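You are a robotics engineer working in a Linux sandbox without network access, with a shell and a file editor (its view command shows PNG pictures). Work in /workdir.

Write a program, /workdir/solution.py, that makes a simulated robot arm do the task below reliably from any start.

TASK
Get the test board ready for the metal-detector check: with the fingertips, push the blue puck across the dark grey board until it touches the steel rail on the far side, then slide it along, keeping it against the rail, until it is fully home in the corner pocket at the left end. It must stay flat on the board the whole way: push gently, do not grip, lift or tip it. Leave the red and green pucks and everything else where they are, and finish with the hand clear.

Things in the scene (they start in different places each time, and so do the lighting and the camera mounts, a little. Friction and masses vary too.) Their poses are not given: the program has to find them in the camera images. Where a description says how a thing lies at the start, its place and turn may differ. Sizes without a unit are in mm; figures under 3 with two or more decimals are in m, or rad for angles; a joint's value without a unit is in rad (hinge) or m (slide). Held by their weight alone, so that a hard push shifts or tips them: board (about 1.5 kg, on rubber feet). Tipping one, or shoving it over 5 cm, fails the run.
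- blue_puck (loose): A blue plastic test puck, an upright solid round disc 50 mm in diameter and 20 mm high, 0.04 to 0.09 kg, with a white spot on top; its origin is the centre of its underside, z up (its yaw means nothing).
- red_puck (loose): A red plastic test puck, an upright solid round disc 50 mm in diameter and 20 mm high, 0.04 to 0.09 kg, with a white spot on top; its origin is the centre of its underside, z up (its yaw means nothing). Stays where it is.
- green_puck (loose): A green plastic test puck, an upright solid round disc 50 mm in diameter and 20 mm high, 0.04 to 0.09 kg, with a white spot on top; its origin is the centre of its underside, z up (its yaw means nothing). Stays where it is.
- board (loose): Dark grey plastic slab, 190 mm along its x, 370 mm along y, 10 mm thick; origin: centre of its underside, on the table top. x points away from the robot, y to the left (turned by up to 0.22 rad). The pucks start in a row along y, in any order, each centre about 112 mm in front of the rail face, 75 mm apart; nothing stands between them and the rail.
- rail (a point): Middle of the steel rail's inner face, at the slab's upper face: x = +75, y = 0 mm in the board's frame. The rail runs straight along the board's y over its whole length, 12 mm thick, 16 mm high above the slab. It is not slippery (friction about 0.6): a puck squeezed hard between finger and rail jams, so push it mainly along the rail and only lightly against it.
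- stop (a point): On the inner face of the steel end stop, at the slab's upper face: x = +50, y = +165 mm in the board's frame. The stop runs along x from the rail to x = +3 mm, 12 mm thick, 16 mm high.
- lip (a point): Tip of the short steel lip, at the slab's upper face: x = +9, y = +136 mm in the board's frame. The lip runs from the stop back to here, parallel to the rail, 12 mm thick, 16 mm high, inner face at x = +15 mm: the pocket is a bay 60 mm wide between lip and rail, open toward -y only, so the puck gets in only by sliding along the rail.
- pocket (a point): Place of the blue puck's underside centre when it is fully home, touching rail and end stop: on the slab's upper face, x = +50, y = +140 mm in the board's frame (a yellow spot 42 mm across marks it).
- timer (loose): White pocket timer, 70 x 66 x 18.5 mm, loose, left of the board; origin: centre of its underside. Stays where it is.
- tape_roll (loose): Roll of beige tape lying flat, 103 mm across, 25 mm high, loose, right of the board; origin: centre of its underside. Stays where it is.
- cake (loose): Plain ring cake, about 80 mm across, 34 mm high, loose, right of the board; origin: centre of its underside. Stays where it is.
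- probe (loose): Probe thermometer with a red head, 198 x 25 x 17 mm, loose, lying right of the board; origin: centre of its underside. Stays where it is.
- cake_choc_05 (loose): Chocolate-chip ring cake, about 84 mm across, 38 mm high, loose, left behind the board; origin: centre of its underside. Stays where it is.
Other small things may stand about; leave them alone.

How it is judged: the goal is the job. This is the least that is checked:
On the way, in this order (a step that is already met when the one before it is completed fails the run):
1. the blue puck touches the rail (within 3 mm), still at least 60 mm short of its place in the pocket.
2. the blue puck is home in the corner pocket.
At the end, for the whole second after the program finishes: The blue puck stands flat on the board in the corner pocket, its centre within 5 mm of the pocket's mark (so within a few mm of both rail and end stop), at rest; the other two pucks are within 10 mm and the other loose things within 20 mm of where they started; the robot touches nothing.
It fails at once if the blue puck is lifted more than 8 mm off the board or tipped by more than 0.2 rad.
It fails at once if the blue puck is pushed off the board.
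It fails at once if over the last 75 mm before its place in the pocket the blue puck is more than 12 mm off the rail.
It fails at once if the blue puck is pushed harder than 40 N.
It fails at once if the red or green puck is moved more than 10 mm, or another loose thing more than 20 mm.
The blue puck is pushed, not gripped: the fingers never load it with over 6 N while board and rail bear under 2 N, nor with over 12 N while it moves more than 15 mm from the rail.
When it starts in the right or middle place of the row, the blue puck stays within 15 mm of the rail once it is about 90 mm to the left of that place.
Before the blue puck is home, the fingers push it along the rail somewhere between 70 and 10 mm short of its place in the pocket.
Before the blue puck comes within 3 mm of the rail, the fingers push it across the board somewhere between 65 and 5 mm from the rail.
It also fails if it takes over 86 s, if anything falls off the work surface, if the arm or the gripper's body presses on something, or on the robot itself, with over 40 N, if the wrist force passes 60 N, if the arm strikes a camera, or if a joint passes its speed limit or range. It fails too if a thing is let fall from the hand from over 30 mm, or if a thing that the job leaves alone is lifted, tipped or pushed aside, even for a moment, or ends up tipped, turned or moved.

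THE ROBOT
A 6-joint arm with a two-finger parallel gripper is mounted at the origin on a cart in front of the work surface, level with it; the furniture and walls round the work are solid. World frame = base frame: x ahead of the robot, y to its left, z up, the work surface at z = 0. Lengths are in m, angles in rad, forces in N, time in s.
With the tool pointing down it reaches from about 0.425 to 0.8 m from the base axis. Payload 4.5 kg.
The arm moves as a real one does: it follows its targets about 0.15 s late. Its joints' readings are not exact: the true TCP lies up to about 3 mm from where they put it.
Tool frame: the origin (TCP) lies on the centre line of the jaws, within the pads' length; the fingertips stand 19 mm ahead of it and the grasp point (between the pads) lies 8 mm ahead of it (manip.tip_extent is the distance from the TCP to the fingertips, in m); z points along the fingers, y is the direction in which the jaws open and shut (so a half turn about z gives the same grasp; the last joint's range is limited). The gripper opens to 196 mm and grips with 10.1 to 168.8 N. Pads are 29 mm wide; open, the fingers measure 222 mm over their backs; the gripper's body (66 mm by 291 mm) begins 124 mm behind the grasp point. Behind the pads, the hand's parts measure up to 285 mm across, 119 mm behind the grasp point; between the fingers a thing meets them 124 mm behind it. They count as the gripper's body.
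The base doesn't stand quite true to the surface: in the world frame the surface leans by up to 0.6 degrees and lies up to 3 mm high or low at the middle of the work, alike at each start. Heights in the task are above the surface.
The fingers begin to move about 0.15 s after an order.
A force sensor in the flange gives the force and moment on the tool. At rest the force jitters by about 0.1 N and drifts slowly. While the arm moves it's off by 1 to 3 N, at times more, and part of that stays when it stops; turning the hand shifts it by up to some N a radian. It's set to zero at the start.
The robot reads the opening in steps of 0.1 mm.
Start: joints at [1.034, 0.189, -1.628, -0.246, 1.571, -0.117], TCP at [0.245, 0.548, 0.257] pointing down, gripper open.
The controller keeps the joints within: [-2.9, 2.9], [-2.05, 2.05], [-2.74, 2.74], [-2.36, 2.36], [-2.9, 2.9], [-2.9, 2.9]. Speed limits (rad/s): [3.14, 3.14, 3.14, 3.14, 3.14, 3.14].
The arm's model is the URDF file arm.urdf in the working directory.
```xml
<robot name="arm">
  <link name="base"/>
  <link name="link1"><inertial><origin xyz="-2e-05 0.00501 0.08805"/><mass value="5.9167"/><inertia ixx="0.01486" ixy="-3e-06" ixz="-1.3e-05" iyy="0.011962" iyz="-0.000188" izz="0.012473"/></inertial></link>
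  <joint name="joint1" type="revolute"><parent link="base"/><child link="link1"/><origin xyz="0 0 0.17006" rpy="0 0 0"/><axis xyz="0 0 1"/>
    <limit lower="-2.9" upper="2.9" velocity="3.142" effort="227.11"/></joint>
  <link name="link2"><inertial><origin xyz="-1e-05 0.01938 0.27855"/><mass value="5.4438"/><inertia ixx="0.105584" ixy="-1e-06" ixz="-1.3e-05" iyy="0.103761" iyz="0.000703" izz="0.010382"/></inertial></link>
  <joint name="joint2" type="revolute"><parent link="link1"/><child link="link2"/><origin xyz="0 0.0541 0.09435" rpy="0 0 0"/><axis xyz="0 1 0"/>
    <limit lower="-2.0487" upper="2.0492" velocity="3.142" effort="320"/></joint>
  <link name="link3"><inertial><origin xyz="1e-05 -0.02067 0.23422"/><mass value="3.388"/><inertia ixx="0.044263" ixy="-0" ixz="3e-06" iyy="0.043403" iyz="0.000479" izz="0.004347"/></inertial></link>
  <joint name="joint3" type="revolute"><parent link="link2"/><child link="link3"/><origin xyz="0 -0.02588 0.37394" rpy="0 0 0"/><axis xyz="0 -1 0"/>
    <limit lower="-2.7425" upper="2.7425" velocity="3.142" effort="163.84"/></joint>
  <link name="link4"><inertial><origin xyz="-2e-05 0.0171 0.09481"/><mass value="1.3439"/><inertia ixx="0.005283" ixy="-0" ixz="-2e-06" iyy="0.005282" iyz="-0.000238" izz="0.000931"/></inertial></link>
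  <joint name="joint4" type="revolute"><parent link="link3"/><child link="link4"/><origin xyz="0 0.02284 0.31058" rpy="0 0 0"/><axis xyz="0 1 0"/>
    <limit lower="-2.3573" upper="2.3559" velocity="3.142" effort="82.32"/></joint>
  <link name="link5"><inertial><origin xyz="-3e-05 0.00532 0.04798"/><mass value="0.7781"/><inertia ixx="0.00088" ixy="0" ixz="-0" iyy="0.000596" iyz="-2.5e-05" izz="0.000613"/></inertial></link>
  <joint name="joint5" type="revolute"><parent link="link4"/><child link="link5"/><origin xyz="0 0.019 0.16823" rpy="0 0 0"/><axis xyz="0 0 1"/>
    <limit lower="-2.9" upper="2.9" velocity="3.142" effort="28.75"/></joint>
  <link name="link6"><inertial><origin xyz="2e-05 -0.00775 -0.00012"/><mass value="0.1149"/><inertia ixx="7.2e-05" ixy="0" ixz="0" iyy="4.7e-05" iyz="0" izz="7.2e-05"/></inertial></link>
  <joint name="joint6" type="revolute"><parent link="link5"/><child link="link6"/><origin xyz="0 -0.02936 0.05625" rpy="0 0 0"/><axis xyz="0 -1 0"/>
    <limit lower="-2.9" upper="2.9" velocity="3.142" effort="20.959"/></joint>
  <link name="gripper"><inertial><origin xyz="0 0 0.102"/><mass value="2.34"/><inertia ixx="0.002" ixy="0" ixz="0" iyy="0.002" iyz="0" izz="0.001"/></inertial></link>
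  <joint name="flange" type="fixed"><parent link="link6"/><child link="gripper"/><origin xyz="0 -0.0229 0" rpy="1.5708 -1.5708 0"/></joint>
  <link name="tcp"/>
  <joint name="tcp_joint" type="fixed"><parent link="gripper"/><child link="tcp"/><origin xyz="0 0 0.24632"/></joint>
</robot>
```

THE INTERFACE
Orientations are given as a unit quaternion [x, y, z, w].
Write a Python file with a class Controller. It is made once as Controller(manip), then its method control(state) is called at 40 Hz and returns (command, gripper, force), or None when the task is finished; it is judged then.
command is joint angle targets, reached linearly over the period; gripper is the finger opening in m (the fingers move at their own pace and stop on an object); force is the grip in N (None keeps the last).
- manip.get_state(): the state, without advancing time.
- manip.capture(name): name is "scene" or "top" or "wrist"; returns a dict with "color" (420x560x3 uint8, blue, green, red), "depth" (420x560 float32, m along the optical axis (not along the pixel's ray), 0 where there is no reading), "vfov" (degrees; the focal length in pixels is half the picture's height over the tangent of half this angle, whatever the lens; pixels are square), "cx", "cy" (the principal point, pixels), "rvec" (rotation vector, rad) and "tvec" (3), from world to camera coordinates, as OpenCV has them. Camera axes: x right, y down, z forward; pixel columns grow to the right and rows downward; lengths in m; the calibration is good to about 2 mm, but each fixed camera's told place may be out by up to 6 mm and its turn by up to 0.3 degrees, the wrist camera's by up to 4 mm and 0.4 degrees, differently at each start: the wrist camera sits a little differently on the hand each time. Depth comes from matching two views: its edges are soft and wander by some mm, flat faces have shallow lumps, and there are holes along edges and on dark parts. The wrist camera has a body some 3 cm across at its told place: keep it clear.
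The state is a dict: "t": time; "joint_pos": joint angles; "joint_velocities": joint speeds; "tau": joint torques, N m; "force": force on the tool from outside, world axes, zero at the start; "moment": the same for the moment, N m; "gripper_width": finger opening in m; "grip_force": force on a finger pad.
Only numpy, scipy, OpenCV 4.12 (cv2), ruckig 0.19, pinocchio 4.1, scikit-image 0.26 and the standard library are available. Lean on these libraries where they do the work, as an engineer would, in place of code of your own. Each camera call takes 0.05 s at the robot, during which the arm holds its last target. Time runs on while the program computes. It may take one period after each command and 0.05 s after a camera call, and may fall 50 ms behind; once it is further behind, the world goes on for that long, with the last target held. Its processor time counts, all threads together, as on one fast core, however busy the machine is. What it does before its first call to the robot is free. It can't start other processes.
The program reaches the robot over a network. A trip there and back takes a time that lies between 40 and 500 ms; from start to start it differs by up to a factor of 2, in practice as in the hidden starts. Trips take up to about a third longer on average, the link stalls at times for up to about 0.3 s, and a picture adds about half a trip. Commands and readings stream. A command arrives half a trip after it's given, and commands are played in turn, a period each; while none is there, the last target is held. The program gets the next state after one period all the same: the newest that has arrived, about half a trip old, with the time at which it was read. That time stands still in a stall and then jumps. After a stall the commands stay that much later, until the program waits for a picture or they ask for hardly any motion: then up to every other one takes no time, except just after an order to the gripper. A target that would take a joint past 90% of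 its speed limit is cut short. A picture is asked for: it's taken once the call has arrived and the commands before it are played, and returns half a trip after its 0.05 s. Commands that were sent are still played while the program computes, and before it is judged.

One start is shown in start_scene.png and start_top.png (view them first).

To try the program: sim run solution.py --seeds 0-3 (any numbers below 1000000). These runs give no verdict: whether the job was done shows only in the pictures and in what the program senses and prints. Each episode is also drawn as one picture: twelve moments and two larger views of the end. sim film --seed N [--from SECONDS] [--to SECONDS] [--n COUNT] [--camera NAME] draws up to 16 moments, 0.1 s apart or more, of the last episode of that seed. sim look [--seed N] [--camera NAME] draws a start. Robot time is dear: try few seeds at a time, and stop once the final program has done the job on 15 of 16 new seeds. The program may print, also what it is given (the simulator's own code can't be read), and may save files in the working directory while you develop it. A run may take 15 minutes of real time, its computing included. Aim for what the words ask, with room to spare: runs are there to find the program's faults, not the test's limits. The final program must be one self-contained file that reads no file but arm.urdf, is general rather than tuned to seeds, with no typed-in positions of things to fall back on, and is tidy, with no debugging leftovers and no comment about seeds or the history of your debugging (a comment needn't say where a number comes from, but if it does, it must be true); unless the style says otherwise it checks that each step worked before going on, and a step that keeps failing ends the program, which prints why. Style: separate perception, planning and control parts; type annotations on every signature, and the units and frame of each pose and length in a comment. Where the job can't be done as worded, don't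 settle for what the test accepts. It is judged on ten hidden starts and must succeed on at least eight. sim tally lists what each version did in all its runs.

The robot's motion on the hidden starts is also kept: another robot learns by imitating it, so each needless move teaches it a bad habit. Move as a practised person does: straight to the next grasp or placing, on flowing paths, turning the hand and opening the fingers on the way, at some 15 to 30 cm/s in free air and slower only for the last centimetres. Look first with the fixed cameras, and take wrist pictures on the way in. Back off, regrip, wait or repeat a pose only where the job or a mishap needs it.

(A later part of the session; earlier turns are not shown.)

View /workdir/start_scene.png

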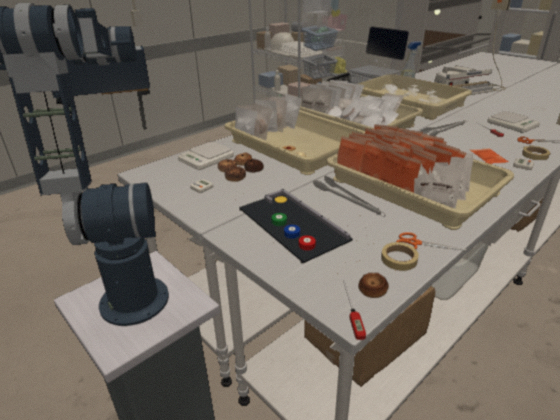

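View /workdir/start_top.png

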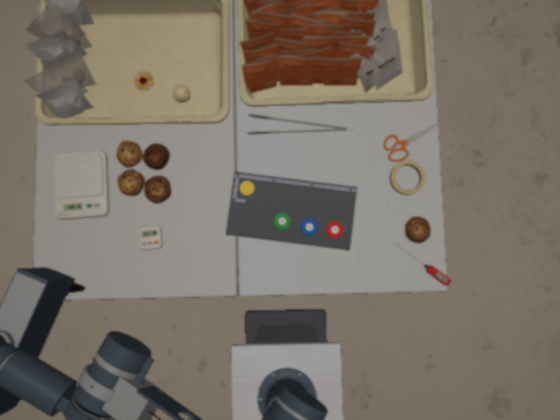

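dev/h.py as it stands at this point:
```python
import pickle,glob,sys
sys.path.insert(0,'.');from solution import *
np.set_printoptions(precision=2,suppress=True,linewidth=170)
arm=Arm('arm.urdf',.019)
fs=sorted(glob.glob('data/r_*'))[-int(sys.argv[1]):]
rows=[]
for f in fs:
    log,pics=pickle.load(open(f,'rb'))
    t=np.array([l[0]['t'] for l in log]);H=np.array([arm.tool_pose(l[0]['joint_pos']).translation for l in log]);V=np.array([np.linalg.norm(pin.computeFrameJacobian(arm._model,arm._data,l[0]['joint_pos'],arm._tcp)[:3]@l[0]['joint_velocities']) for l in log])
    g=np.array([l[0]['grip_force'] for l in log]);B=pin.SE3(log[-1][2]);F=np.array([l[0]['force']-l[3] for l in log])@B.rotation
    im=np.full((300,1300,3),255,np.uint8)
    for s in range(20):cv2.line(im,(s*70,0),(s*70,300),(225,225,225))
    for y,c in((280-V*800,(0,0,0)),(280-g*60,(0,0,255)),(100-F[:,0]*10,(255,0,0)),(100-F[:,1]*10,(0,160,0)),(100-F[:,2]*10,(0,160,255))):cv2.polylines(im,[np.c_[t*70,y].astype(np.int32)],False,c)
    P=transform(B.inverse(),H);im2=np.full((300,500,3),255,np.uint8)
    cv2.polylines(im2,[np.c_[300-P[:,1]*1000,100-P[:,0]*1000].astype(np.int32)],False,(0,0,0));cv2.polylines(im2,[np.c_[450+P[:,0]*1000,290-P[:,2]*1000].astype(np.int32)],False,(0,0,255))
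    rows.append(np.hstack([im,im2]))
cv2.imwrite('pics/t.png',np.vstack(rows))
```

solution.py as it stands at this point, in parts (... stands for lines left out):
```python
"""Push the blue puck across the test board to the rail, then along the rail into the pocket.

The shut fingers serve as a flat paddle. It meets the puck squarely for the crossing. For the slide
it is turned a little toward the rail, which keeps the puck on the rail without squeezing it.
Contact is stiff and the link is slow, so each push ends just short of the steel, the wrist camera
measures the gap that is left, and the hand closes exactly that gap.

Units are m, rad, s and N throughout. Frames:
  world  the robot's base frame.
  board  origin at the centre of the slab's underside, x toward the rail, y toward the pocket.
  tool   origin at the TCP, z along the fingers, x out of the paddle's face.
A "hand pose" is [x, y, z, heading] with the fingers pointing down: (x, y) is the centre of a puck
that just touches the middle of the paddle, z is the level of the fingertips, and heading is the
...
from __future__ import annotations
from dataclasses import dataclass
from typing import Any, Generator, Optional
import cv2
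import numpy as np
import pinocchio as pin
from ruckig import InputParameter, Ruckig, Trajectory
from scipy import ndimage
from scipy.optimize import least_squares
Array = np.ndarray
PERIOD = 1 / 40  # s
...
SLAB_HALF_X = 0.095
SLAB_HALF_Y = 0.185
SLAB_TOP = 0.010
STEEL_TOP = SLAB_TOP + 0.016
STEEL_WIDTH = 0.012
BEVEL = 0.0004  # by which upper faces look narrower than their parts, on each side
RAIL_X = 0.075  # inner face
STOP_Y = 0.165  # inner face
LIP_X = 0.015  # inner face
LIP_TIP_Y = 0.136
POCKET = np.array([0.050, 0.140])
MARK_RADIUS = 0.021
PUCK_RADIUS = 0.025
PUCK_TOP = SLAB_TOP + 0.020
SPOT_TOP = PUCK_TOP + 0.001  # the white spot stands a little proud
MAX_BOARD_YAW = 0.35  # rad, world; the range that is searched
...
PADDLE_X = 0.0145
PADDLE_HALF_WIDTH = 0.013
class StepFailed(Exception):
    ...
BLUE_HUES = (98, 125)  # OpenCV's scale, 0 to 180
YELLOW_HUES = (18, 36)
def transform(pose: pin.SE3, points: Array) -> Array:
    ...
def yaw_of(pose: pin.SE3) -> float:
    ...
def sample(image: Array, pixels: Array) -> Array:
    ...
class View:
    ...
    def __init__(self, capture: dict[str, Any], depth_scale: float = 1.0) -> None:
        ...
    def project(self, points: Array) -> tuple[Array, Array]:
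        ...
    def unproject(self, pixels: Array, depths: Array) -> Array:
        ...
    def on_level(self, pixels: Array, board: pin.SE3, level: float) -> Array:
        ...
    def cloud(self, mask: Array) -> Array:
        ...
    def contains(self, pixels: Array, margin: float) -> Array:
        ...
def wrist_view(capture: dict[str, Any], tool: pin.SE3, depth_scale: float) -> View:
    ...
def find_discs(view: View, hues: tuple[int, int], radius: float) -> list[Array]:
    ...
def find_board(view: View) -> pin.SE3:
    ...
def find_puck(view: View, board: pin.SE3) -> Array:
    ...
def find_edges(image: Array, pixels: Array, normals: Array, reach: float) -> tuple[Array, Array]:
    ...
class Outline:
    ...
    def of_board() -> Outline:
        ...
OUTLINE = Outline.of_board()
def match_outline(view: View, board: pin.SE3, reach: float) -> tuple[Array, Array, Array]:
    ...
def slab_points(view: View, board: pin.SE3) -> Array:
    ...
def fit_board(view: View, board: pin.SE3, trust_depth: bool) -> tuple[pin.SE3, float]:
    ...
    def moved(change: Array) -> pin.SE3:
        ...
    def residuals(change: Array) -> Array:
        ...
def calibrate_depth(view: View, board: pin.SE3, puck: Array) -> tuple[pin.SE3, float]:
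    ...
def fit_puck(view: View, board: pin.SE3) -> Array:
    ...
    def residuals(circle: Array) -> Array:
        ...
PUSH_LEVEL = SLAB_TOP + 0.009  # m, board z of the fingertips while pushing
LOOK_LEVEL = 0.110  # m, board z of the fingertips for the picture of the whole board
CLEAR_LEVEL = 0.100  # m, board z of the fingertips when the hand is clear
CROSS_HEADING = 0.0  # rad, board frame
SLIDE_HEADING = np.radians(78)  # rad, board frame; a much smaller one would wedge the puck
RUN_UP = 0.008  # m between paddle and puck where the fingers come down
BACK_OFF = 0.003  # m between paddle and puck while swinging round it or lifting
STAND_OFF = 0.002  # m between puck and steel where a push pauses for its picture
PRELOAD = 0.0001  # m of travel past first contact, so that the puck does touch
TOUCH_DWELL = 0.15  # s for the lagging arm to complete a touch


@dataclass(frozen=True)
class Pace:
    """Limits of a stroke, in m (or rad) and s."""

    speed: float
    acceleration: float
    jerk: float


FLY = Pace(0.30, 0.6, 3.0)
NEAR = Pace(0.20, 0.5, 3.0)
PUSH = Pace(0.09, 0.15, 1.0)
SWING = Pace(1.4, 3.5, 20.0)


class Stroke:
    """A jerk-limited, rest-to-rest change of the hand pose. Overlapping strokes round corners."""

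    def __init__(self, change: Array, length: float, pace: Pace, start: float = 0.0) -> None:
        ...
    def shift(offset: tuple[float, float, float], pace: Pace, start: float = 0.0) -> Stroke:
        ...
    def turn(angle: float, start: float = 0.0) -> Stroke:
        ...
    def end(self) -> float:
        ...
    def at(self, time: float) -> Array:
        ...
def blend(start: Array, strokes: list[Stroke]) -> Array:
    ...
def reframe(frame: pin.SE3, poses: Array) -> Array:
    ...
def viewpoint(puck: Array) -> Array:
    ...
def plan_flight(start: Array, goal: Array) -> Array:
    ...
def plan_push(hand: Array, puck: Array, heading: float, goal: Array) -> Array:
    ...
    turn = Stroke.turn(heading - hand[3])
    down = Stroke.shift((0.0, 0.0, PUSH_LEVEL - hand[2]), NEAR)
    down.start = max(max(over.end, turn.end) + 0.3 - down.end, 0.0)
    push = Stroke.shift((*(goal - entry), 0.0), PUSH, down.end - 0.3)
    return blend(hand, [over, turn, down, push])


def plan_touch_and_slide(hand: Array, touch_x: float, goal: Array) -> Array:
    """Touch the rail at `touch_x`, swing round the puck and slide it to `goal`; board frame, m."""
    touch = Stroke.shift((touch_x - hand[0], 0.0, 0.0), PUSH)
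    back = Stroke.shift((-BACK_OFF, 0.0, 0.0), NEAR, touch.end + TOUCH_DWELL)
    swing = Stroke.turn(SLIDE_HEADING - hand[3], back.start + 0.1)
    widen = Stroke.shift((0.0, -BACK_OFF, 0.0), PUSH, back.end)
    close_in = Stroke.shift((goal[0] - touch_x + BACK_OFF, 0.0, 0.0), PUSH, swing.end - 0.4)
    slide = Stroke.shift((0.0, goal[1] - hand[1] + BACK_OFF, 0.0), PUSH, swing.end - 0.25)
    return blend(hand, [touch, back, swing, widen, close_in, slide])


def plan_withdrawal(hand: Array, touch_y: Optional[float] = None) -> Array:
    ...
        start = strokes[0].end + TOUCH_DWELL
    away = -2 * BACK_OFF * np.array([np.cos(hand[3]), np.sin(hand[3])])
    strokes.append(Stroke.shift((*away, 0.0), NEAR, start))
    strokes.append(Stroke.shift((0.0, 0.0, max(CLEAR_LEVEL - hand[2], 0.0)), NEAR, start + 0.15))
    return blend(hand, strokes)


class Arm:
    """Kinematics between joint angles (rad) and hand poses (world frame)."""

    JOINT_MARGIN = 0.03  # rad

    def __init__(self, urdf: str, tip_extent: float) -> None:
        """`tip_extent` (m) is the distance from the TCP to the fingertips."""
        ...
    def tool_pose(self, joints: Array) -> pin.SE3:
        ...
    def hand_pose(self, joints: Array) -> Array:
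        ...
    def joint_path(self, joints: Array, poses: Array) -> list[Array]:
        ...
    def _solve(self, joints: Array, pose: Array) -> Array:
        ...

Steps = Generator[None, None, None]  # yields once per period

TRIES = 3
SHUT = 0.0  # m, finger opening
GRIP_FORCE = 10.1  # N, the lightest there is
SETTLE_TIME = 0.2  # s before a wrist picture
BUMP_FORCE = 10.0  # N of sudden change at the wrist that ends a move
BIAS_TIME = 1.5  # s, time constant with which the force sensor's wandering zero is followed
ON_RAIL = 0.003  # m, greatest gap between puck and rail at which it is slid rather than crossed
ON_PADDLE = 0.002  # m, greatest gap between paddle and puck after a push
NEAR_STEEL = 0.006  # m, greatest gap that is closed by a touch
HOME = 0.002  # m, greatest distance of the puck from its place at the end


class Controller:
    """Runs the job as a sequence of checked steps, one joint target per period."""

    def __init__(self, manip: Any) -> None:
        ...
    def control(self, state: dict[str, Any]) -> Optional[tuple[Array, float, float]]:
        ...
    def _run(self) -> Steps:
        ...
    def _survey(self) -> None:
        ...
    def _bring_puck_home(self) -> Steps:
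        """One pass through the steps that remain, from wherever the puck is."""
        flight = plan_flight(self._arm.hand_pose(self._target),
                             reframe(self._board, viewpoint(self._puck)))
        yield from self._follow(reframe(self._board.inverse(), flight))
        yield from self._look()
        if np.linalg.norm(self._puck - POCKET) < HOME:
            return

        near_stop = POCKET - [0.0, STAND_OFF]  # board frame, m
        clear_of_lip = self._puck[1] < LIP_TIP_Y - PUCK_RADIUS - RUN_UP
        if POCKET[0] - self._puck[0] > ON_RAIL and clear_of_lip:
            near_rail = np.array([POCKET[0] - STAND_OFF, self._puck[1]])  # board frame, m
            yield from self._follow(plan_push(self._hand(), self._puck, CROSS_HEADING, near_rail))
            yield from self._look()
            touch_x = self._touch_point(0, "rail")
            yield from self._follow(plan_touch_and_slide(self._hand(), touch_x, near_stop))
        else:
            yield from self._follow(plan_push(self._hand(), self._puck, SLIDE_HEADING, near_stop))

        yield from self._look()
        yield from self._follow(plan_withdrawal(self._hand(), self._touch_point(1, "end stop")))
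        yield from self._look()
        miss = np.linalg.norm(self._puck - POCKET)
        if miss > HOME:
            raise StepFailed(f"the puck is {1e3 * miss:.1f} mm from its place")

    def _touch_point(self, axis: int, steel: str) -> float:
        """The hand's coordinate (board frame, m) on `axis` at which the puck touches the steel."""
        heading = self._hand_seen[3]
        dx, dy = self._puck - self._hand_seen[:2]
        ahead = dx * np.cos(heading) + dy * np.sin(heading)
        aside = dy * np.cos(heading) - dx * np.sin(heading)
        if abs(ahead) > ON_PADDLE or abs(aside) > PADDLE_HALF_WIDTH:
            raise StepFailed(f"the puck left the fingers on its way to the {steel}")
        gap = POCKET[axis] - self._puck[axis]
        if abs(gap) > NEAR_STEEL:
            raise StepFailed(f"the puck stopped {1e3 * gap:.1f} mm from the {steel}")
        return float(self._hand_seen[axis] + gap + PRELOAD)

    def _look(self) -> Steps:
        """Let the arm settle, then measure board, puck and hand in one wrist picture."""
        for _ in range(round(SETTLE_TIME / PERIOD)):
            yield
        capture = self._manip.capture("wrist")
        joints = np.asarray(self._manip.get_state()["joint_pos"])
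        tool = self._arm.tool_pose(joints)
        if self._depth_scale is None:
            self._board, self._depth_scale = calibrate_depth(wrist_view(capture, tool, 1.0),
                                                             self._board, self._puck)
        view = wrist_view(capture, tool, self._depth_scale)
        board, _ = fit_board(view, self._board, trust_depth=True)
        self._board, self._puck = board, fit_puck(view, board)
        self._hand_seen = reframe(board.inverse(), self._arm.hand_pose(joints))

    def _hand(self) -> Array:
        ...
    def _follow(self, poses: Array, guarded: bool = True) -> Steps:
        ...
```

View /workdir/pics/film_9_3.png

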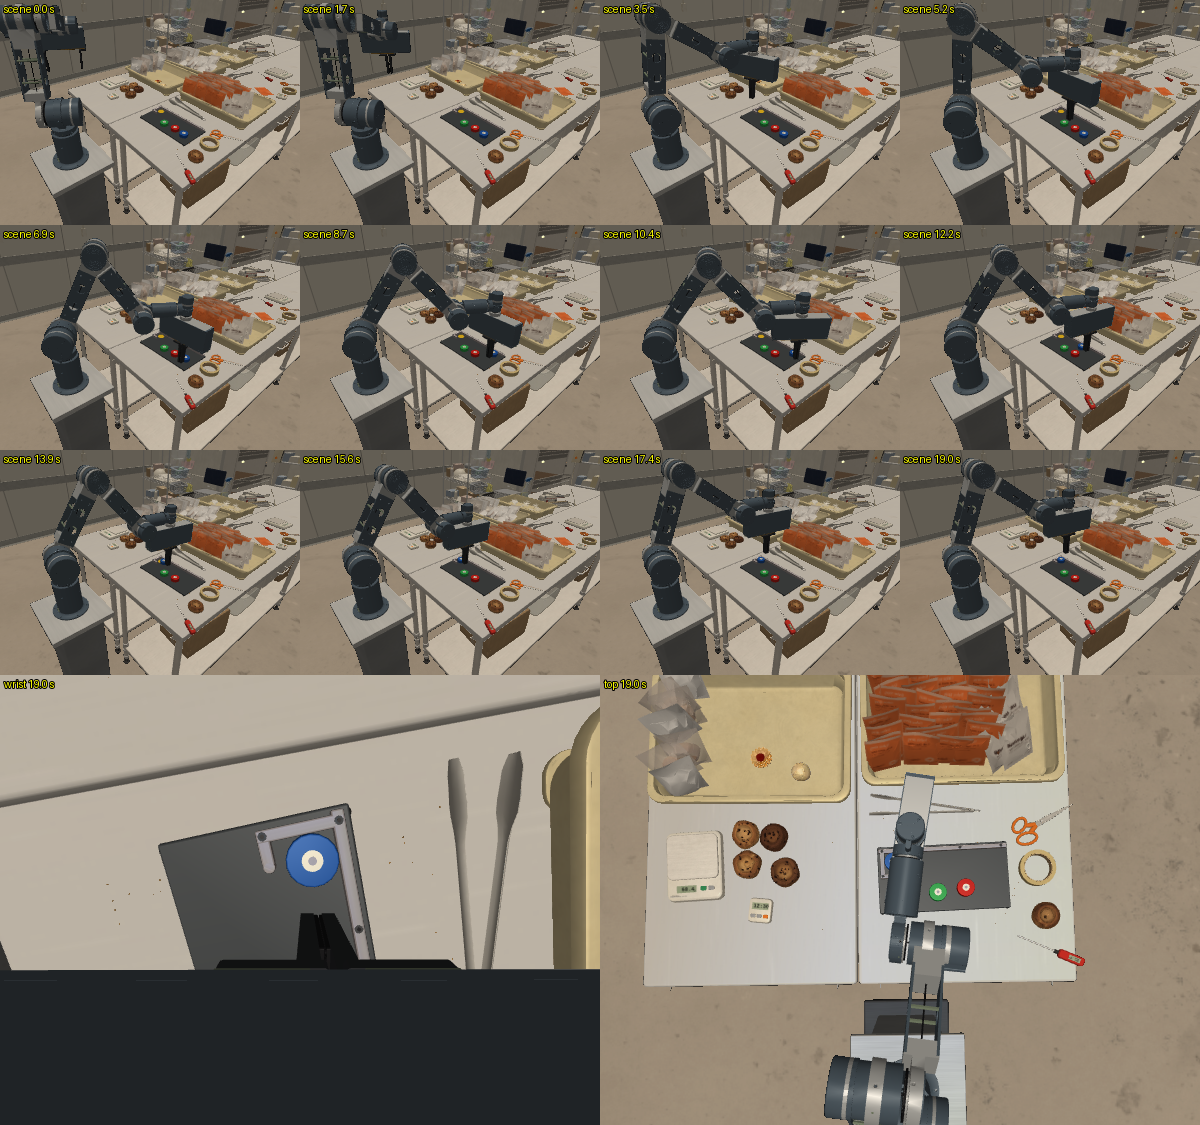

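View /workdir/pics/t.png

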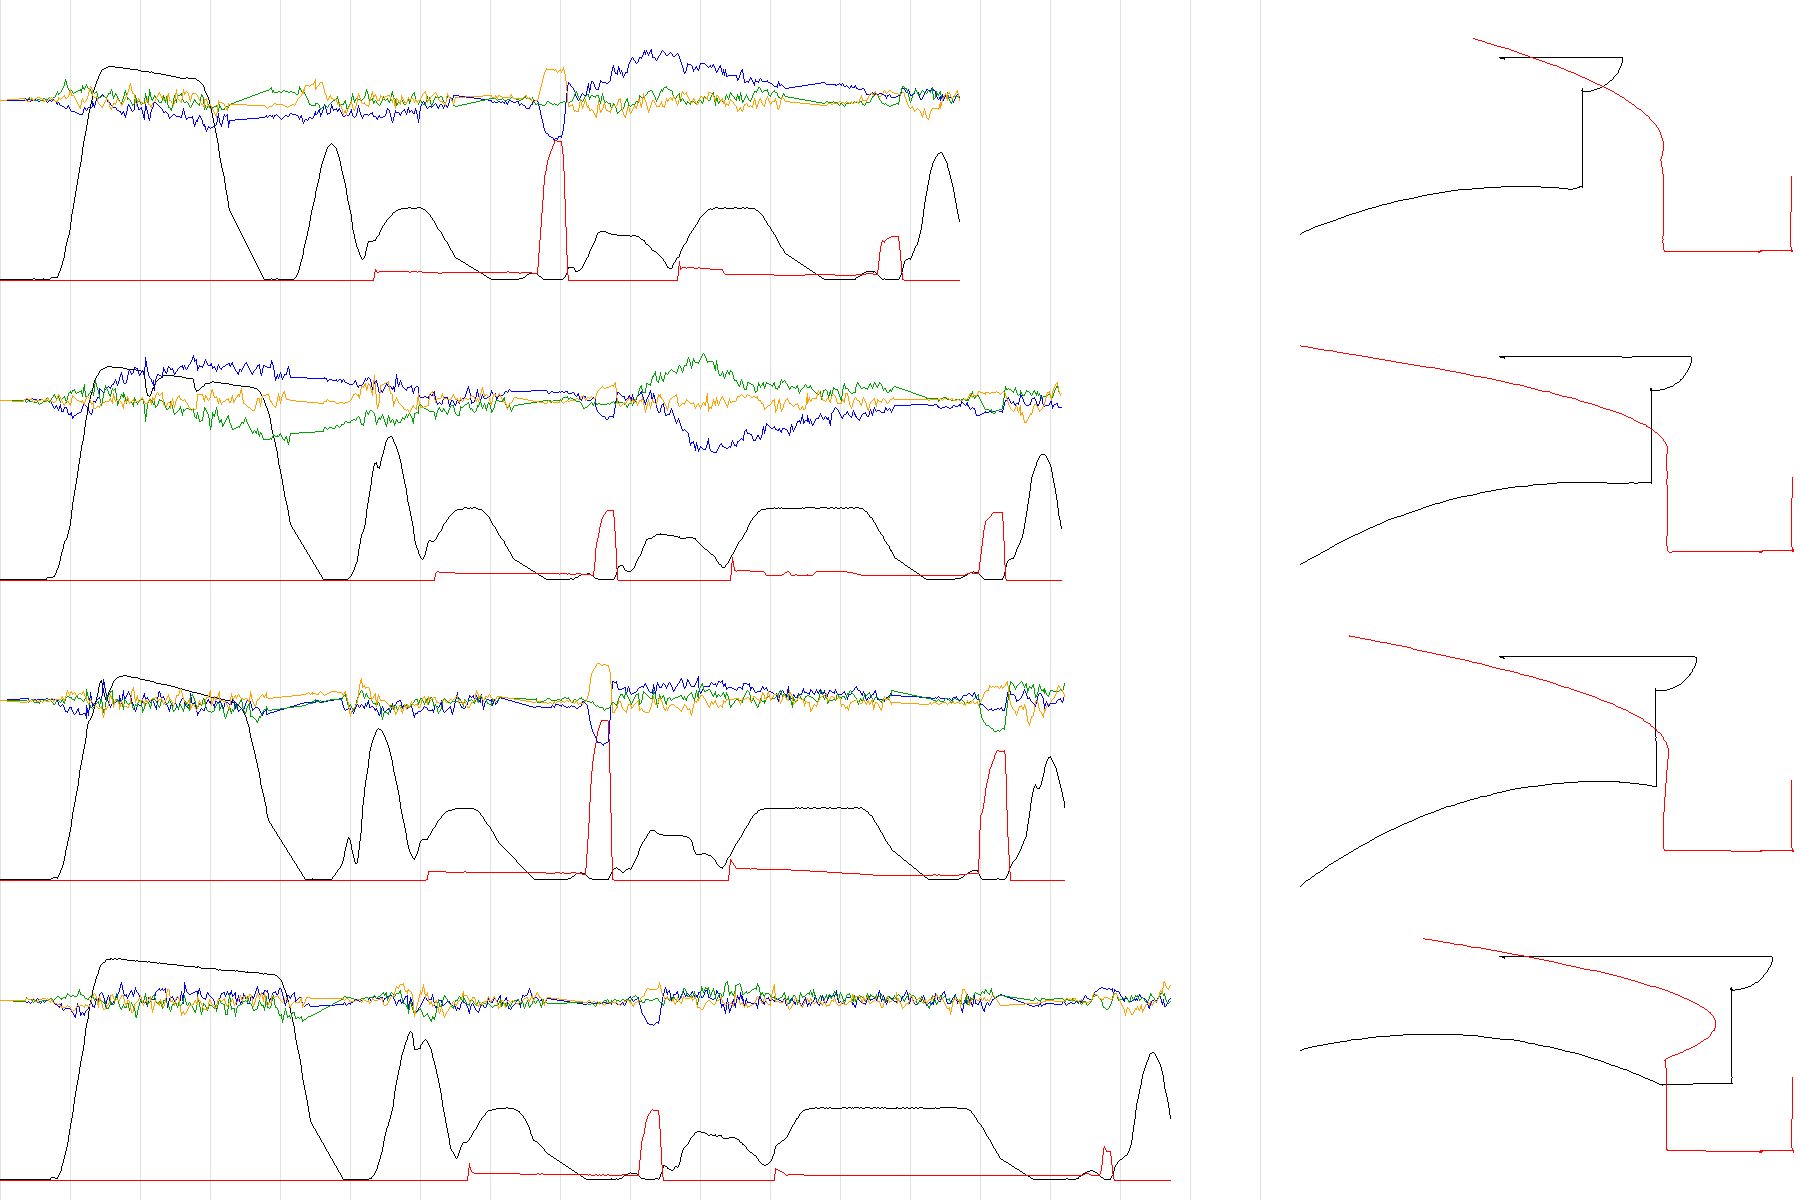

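```bash
cd /workdir; python - <<'E'
s=open('solution.py').read()
def rep(a,b):
    global s
    assert s.count(a)==1,a
    s=s.replace(a,b)
rep('''Contact is stiff and the link is slow, so each push ends just short of the steel, the wrist camera
measures the gap that is left, and the hand closes exactly that gap.
''','''Contact is stiff and the link is slow, so the pushes are not stopped by feel: the wrist camera
measures where the puck will meet the steel, each push ends there, and a picture confirms it.
''')
rep('''STAND_OFF = 0.002  # m between puck and steel where a push pauses for its picture
PRELOAD = 0.0001  # m of travel past first contact, so that the puck does touch
TOUCH_DWELL = 0.15  # s for the lagging arm to complete a touch
''','''NUDGE_DWELL = 0.15  # s for the lagging arm to complete a nudge
''')
rep('PUSH = Pace(0.09, 0.15, 1.0)','PUSH = Pace(0.10, 0.16, 1.0)')
a=s.index('def plan_touch_and_slide');b=s.index('class Arm:')
s=s[:a]+'''def plan_nudge(hand: Array, offset: Array) -> Array:
    """Push the puck on by a small `offset` (x, y); board frame, m."""
    poses = blend(hand, [Stroke.shift((*offset, 0.0), PUSH)])
    return np.vstack([poses] + [poses[-1]] * round(NUDGE_DWELL / PERIOD))


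def plan_slide(hand: Array, goal: Array) -> Array:
    """Swing round the puck at the rail and slide it along to `goal` (x, y); board frame, m."""
    back = Stroke.shift((-BACK_OFF, 0.0, 0.0), NEAR)
    swing = Stroke.turn(SLIDE_HEADING - hand[3], 0.1)
    widen = Stroke.shift((0.0, -BACK_OFF, 0.0), PUSH, back.end)
    close_in = Stroke.shift((goal[0] - hand[0] + BACK_OFF, 0.0, 0.0), PUSH, swing.end - 0.4)
    slide = Stroke.shift((0.0, goal[1] - hand[1] + BACK_OFF, 0.0), PUSH, swing.end - 0.25)
    return blend(hand, [back, swing, widen, close_in, slide])


def plan_withdrawal(hand: Array) -> Array:
    """Leave the puck and rise clear of the board; board frame."""
    away = -2 * BACK_OFF * np.array([np.cos(hand[3]), np.sin(hand[3])])
    rise = max(CLEAR_LEVEL - hand[2], 0.0)
    return blend(hand, [Stroke.shift((*away, 0.0), NEAR),
                        Stroke.shift((0.0, 0.0, rise), NEAR, 0.15)])


'''+s[b:]
a=s.index('        near_stop = POCKET');b=s.index('    def _look(self)')
s=s[:a]+'''        clear_of_lip = self._puck[1] < LIP_TIP_Y - PUCK_RADIUS - RUN_UP
        if POCKET[0] - self._puck[0] > ON_RAIL and clear_of_lip:
            at_rail = np.array([POCKET[0], self._puck[1]])  # board frame, m
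            yield from self._follow(plan_push(self._hand(), self._puck, CROSS_HEADING, at_rail))
            yield from self._confirm_touch(0, "rail")
            yield from self._follow(plan_slide(self._hand(), POCKET))
        else:
            yield from self._follow(plan_push(self._hand(), self._puck, SLIDE_HEADING, POCKET))
        yield from self._confirm_touch(1, "end stop")

        yield from self._follow(plan_withdrawal(self._hand()))
        yield from self._look()
        miss = np.linalg.norm(self._puck - POCKET)
        if miss > HOME:
            raise StepFailed(f"the puck is {1e3 * miss:.1f} mm from its place")

    def _confirm_touch(self, axis: int, steel: str) -> Steps:
        """Check that a push along the board's `axis` reached the steel; close a hairline gap."""
        yield from self._look()
        heading = self._hand_seen[3]
        dx, dy = self._puck - self._hand_seen[:2]
        ahead = dx * np.cos(heading) + dy * np.sin(heading)
        aside = dy * np.cos(heading) - dx * np.sin(heading)
        if abs(ahead) > ON_PADDLE or abs(aside) > PADDLE_HALF_WIDTH:
            raise StepFailed(f"the puck left the fingers on its way to the {steel}")
        gap = POCKET[axis] - self._puck[axis]
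        if abs(gap) > HAIRLINE:
            raise StepFailed(f"the puck stopped {1e3 * gap:.1f} mm from the {steel}")
        if gap > TOUCHING:
            yield from self._follow(plan_nudge(self._hand(), gap * np.eye(2)[axis]))

'''+s[b:]
rep('''NEAR_STEEL = 0.006  # m, greatest gap that is closed by a touch
''','''TOUCHING = 0.0005  # m, greatest gap that the camera may measure while the puck touches the steel
HAIRLINE = 0.004  # m, greatest gap that is closed by a nudge
''')
rep('BUMP_FORCE = 10.0','BUMP_FORCE = 14.0')
open('solution.py','w').write(s)
E
cat solution.py dev/suffix.py > dev/run.py; sim run dev/run.py --seeds 4-9 | grep -v drawn; python dev/h.py 6
```

View /workdir/pics/t.png

```text
seed 4: ran (19.95 s)
  peaks (forces smoothed over 0.04 s; joint_speed as a share of its limit): {'wrist_N': 2.63, 'joint_speed': 0.47}
  printed:
    t 4.63 sc 1.0044 B [584.17 -42.66  -2.01] [   8.52    2.39 -188.52] puck [-35.77  18.55] hand [-52.87  23.93 107.58] lag [-0.01 -0.04 -0.05]
    Step failed: 0 blue pucks are seen on the board.
    t 10.88 sc 1.0044 B [584.17 -42.4   -1.97] [   8.69    3.24 -187.2 ] puck [50.12 18.58] hand [-44.94  19.04 109.87] lag [-0.08  0.07  0.05]
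    t 15.38 sc 1.0044 B [583.62 -41.33  -2.37] [   7.67    1.46 -189.88] puck [ 49.88 139.27] hand [ 50.42 139.12  19.48] lag [-0.02  0.05 -0.02]
    t 17.87 sc 1.0044 B [583.83 -41.34  -2.41] [   8.22    0.23 -189.04] puck [ 49.82 139.79] hand [ 49.04 134.01  99.62] lag [0.16 0.01 0.28]
    Done: the blue puck is home in the pocket.
      seg grip max 0.00 bump 3.63;  seg grip max 0.40 bump 2.80;  seg grip max 0.97 bump 2.40;  seg grip max 0.36 bump 3.68;  seg grip max 0.66 bump 2.21;
seed 5: ran (16.45 s, 0.06 s of it while the program computed)
  peaks (forces smoothed over 0.04 s; joint_speed as a share of its limit): {'wrist_N': 7.07, 'joint_speed': 0.47}
  printed:
    t 4.45 sc 1.0063 B [566.15  -5.36  -0.03] [   6.58    0.54 -105.07] puck [-43.78 -49.3 ] hand [-48.88 -11.93 110.25] lag [-0.06 -0.06 -0.1 ]
    t 7.62 sc 1.0063 B [566.37  -4.27  -0.12] [   6.46   -7.09 -105.18] puck [ 49.92 -50.9 ] hand [ 49.77 -50.32  18.59] lag [ 0.27 -0.08  0.12]
    t 12.37 sc 1.0063 B [564.23  -2.23  -0.83] [   9.33   -2.43 -107.11] puck [ 49.93 139.14] hand [ 52.   138.29  19.28] lag [-0.02  0.07 -0.02]
    t 14.60 sc 1.0063 B [565.18  -2.05  -1.36] [  13.23   -1.89 -106.2 ] puck [ 49.81 139.86] hand [ 49.72 133.38  99.72] lag [0.18 0.04 0.33]
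    Done: the blue puck is home in the pocket.
      seg grip max 0.00 bump 3.56;  seg grip max 0.19 bump 2.56;  seg grip max 2.73 bump 6.81;  seg grip max 0.58 bump 1.75;
seed 6: ran (17.32 s)
  peaks (forces smoothed over 0.04 s; joint_speed as a share of its limit): {'wrist_N': 2.77, 'joint_speed': 0.47}
  printed:
    t 4.52 sc 1.0055 B [505.16  36.76   4.53] [  9.02   3.8  -61.02] puck [-34.98 -59.88] hand [-48.43 -19.87 105.51] lag [-0.02 -0.12 -0.03]
    t 7.72 sc 1.0055 B [505.59  36.85   4.96] [  9.6    0.7  -60.94] puck [ 49.55 -60.24] hand [ 49.57 -60.02  18.42] lag [0.06 0.03 0.03]
    t 12.88 sc 1.0055 B [504.12  38.15   4.15] [  7.06   1.48 -62.39] puck [ 49.87 139.15] hand [ 51.32 138.83  19.66] lag [ 0.01 -0.   -0.  ]
    t 15.34 sc 1.0055 B [504.48  38.23   3.81] [  7.5   5.7 -61.8] puck [ 49.64 139.71] hand [ 49.24 133.74 100.27] lag [ 0.14 -0.02  0.22]
    Done: the blue puck is home in the pocket.
      seg grip max 0.00 bump 3.68;  seg grip max 0.13 bump 3.28;  seg grip max 0.20 bump 4.04;  seg grip max 1.08 bump 2.93;
seed 7: ran (17.4 s)
  peaks (forces smoothed over 0.04 s; joint_speed as a share of its limit): {'wrist_N': 3.8, 'joint_speed': 0.47}
  printed:
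    t 3.90 sc 1.0068 B [517.47 128.25   2.86] [   5.55    6.43 -124.68] puck [ -40.84 -131.31] hand [-48.15 -55.18 105.54] lag [-0.04 -0.17 -0.09]
    t 7.22 sc 1.0068 B [517.98 128.24   3.15] [   4.4    -4.87 -124.41] puck [  49.39 -131.55] hand [  49.59 -131.42   17.97] lag [0.07 0.02 0.03]
    t 13.29 sc 1.0068 B [517.   129.86   2.77] [   6.45   -5.58 -126.12] puck [ 50.07 138.71] hand [ 50.96 138.56  18.07] lag [-0.    0.08 -0.01]
    t 15.59 sc 1.0068 B [517.16 129.78   2.53] [   5.12   -0.52 -125.38] puck [ 49.75 139.78] hand [ 48.99 133.94 100.42] lag [0.14 0.01 0.25]
    Done: the blue puck is home in the pocket.
      seg grip max 0.00 bump 5.49;  seg grip max 0.12 bump 2.84;  seg grip max 1.14 bump 2.78;  seg grip max 1.31 bump 2.73;
seed 8: ran (17.52 s, 0.05 s of it while the program computed)
  peaks (forces smoothed over 0.04 s; joint_speed as a share of its limit): {'wrist_N': 3.44, 'joint_speed': 0.47}
  printed:
    t 4.25 sc 1.0100 B [446.91 156.97   3.1 ] [  4.23   1.1  115.83] puck [-42.94 -55.63] hand [-48.11 -19.3  108.69] lag [-0.06 -0.13 -0.05]
    t 7.75 sc 1.0100 B [447.5  158.54   2.92] [  4.16  -8.14 116.1 ] puck [ 49.54 -57.45] hand [ 49.38 -57.15  18.73] lag [ 0.01  0.02 -0.01]
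    t 12.83 sc 1.0100 B [444.74 159.89   2.32] [  8.12  -4.96 114.75] puck [ 49.89 139.17] hand [ 52.33 138.44  18.89] lag [0.01 0.05 0.03]
    t 15.33 sc 1.0100 B [445.6  159.92   1.92] [ 10.54  -3.5  115.46] puck [ 49.81 139.74] hand [ 50.02 133.78  99.94] lag [ 0.17 -0.05  0.22]
    Done: the blue puck is home in the pocket.
      seg grip max 0.00 bump 5.85;  seg grip max 0.11 bump 3.74;  seg grip max 0.11 bump 5.61;  seg grip max 1.34 bump 2.85;
seed 9: ran (14.93 s)
  peaks (forces smoothed over 0.04 s; joint_speed as a share of its limit): {'wrist_N': 9.49, 'joint_speed': 0.46}
  printed:
    t 3.94 sc 1.0034 B [620.16  31.11   2.48] [  6.22  -2.1  114.48] puck [-34.65  25.19] hand [-42.99  25.61 111.01] lag [-0.01 -0.17 -0.06]
    t 6.96 sc 1.0034 B [620.03  31.79   2.05] [  6.17 -12.83 114.21] puck [49.78 24.46] hand [49.7  24.5  18.65] lag [0.55 0.02 0.24]
    t 10.93 sc 1.0034 B [618.44  33.42   1.13] [ 13.53  -3.91 112.4 ] puck [ 49.85 139.1 ] hand [ 50.98 138.36  19.24] lag [-0.01  0.09  0.01]
    t 13.12 sc 1.0034 B [618.57  34.12   0.57] [ 16.05  -0.36 113.26] puck [ 49.61 139.72] hand [ 49.04 133.07  99.99] lag [ 0.23 -0.06  0.41]
    Done: the blue puck is home in the pocket.
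      seg grip max 0.00 bump 3.64;  seg grip max 0.10 bump 2.39;  seg grip max 3.80 bump 9.69;  seg grip max 1.16 bump 3.00;
6 run
```

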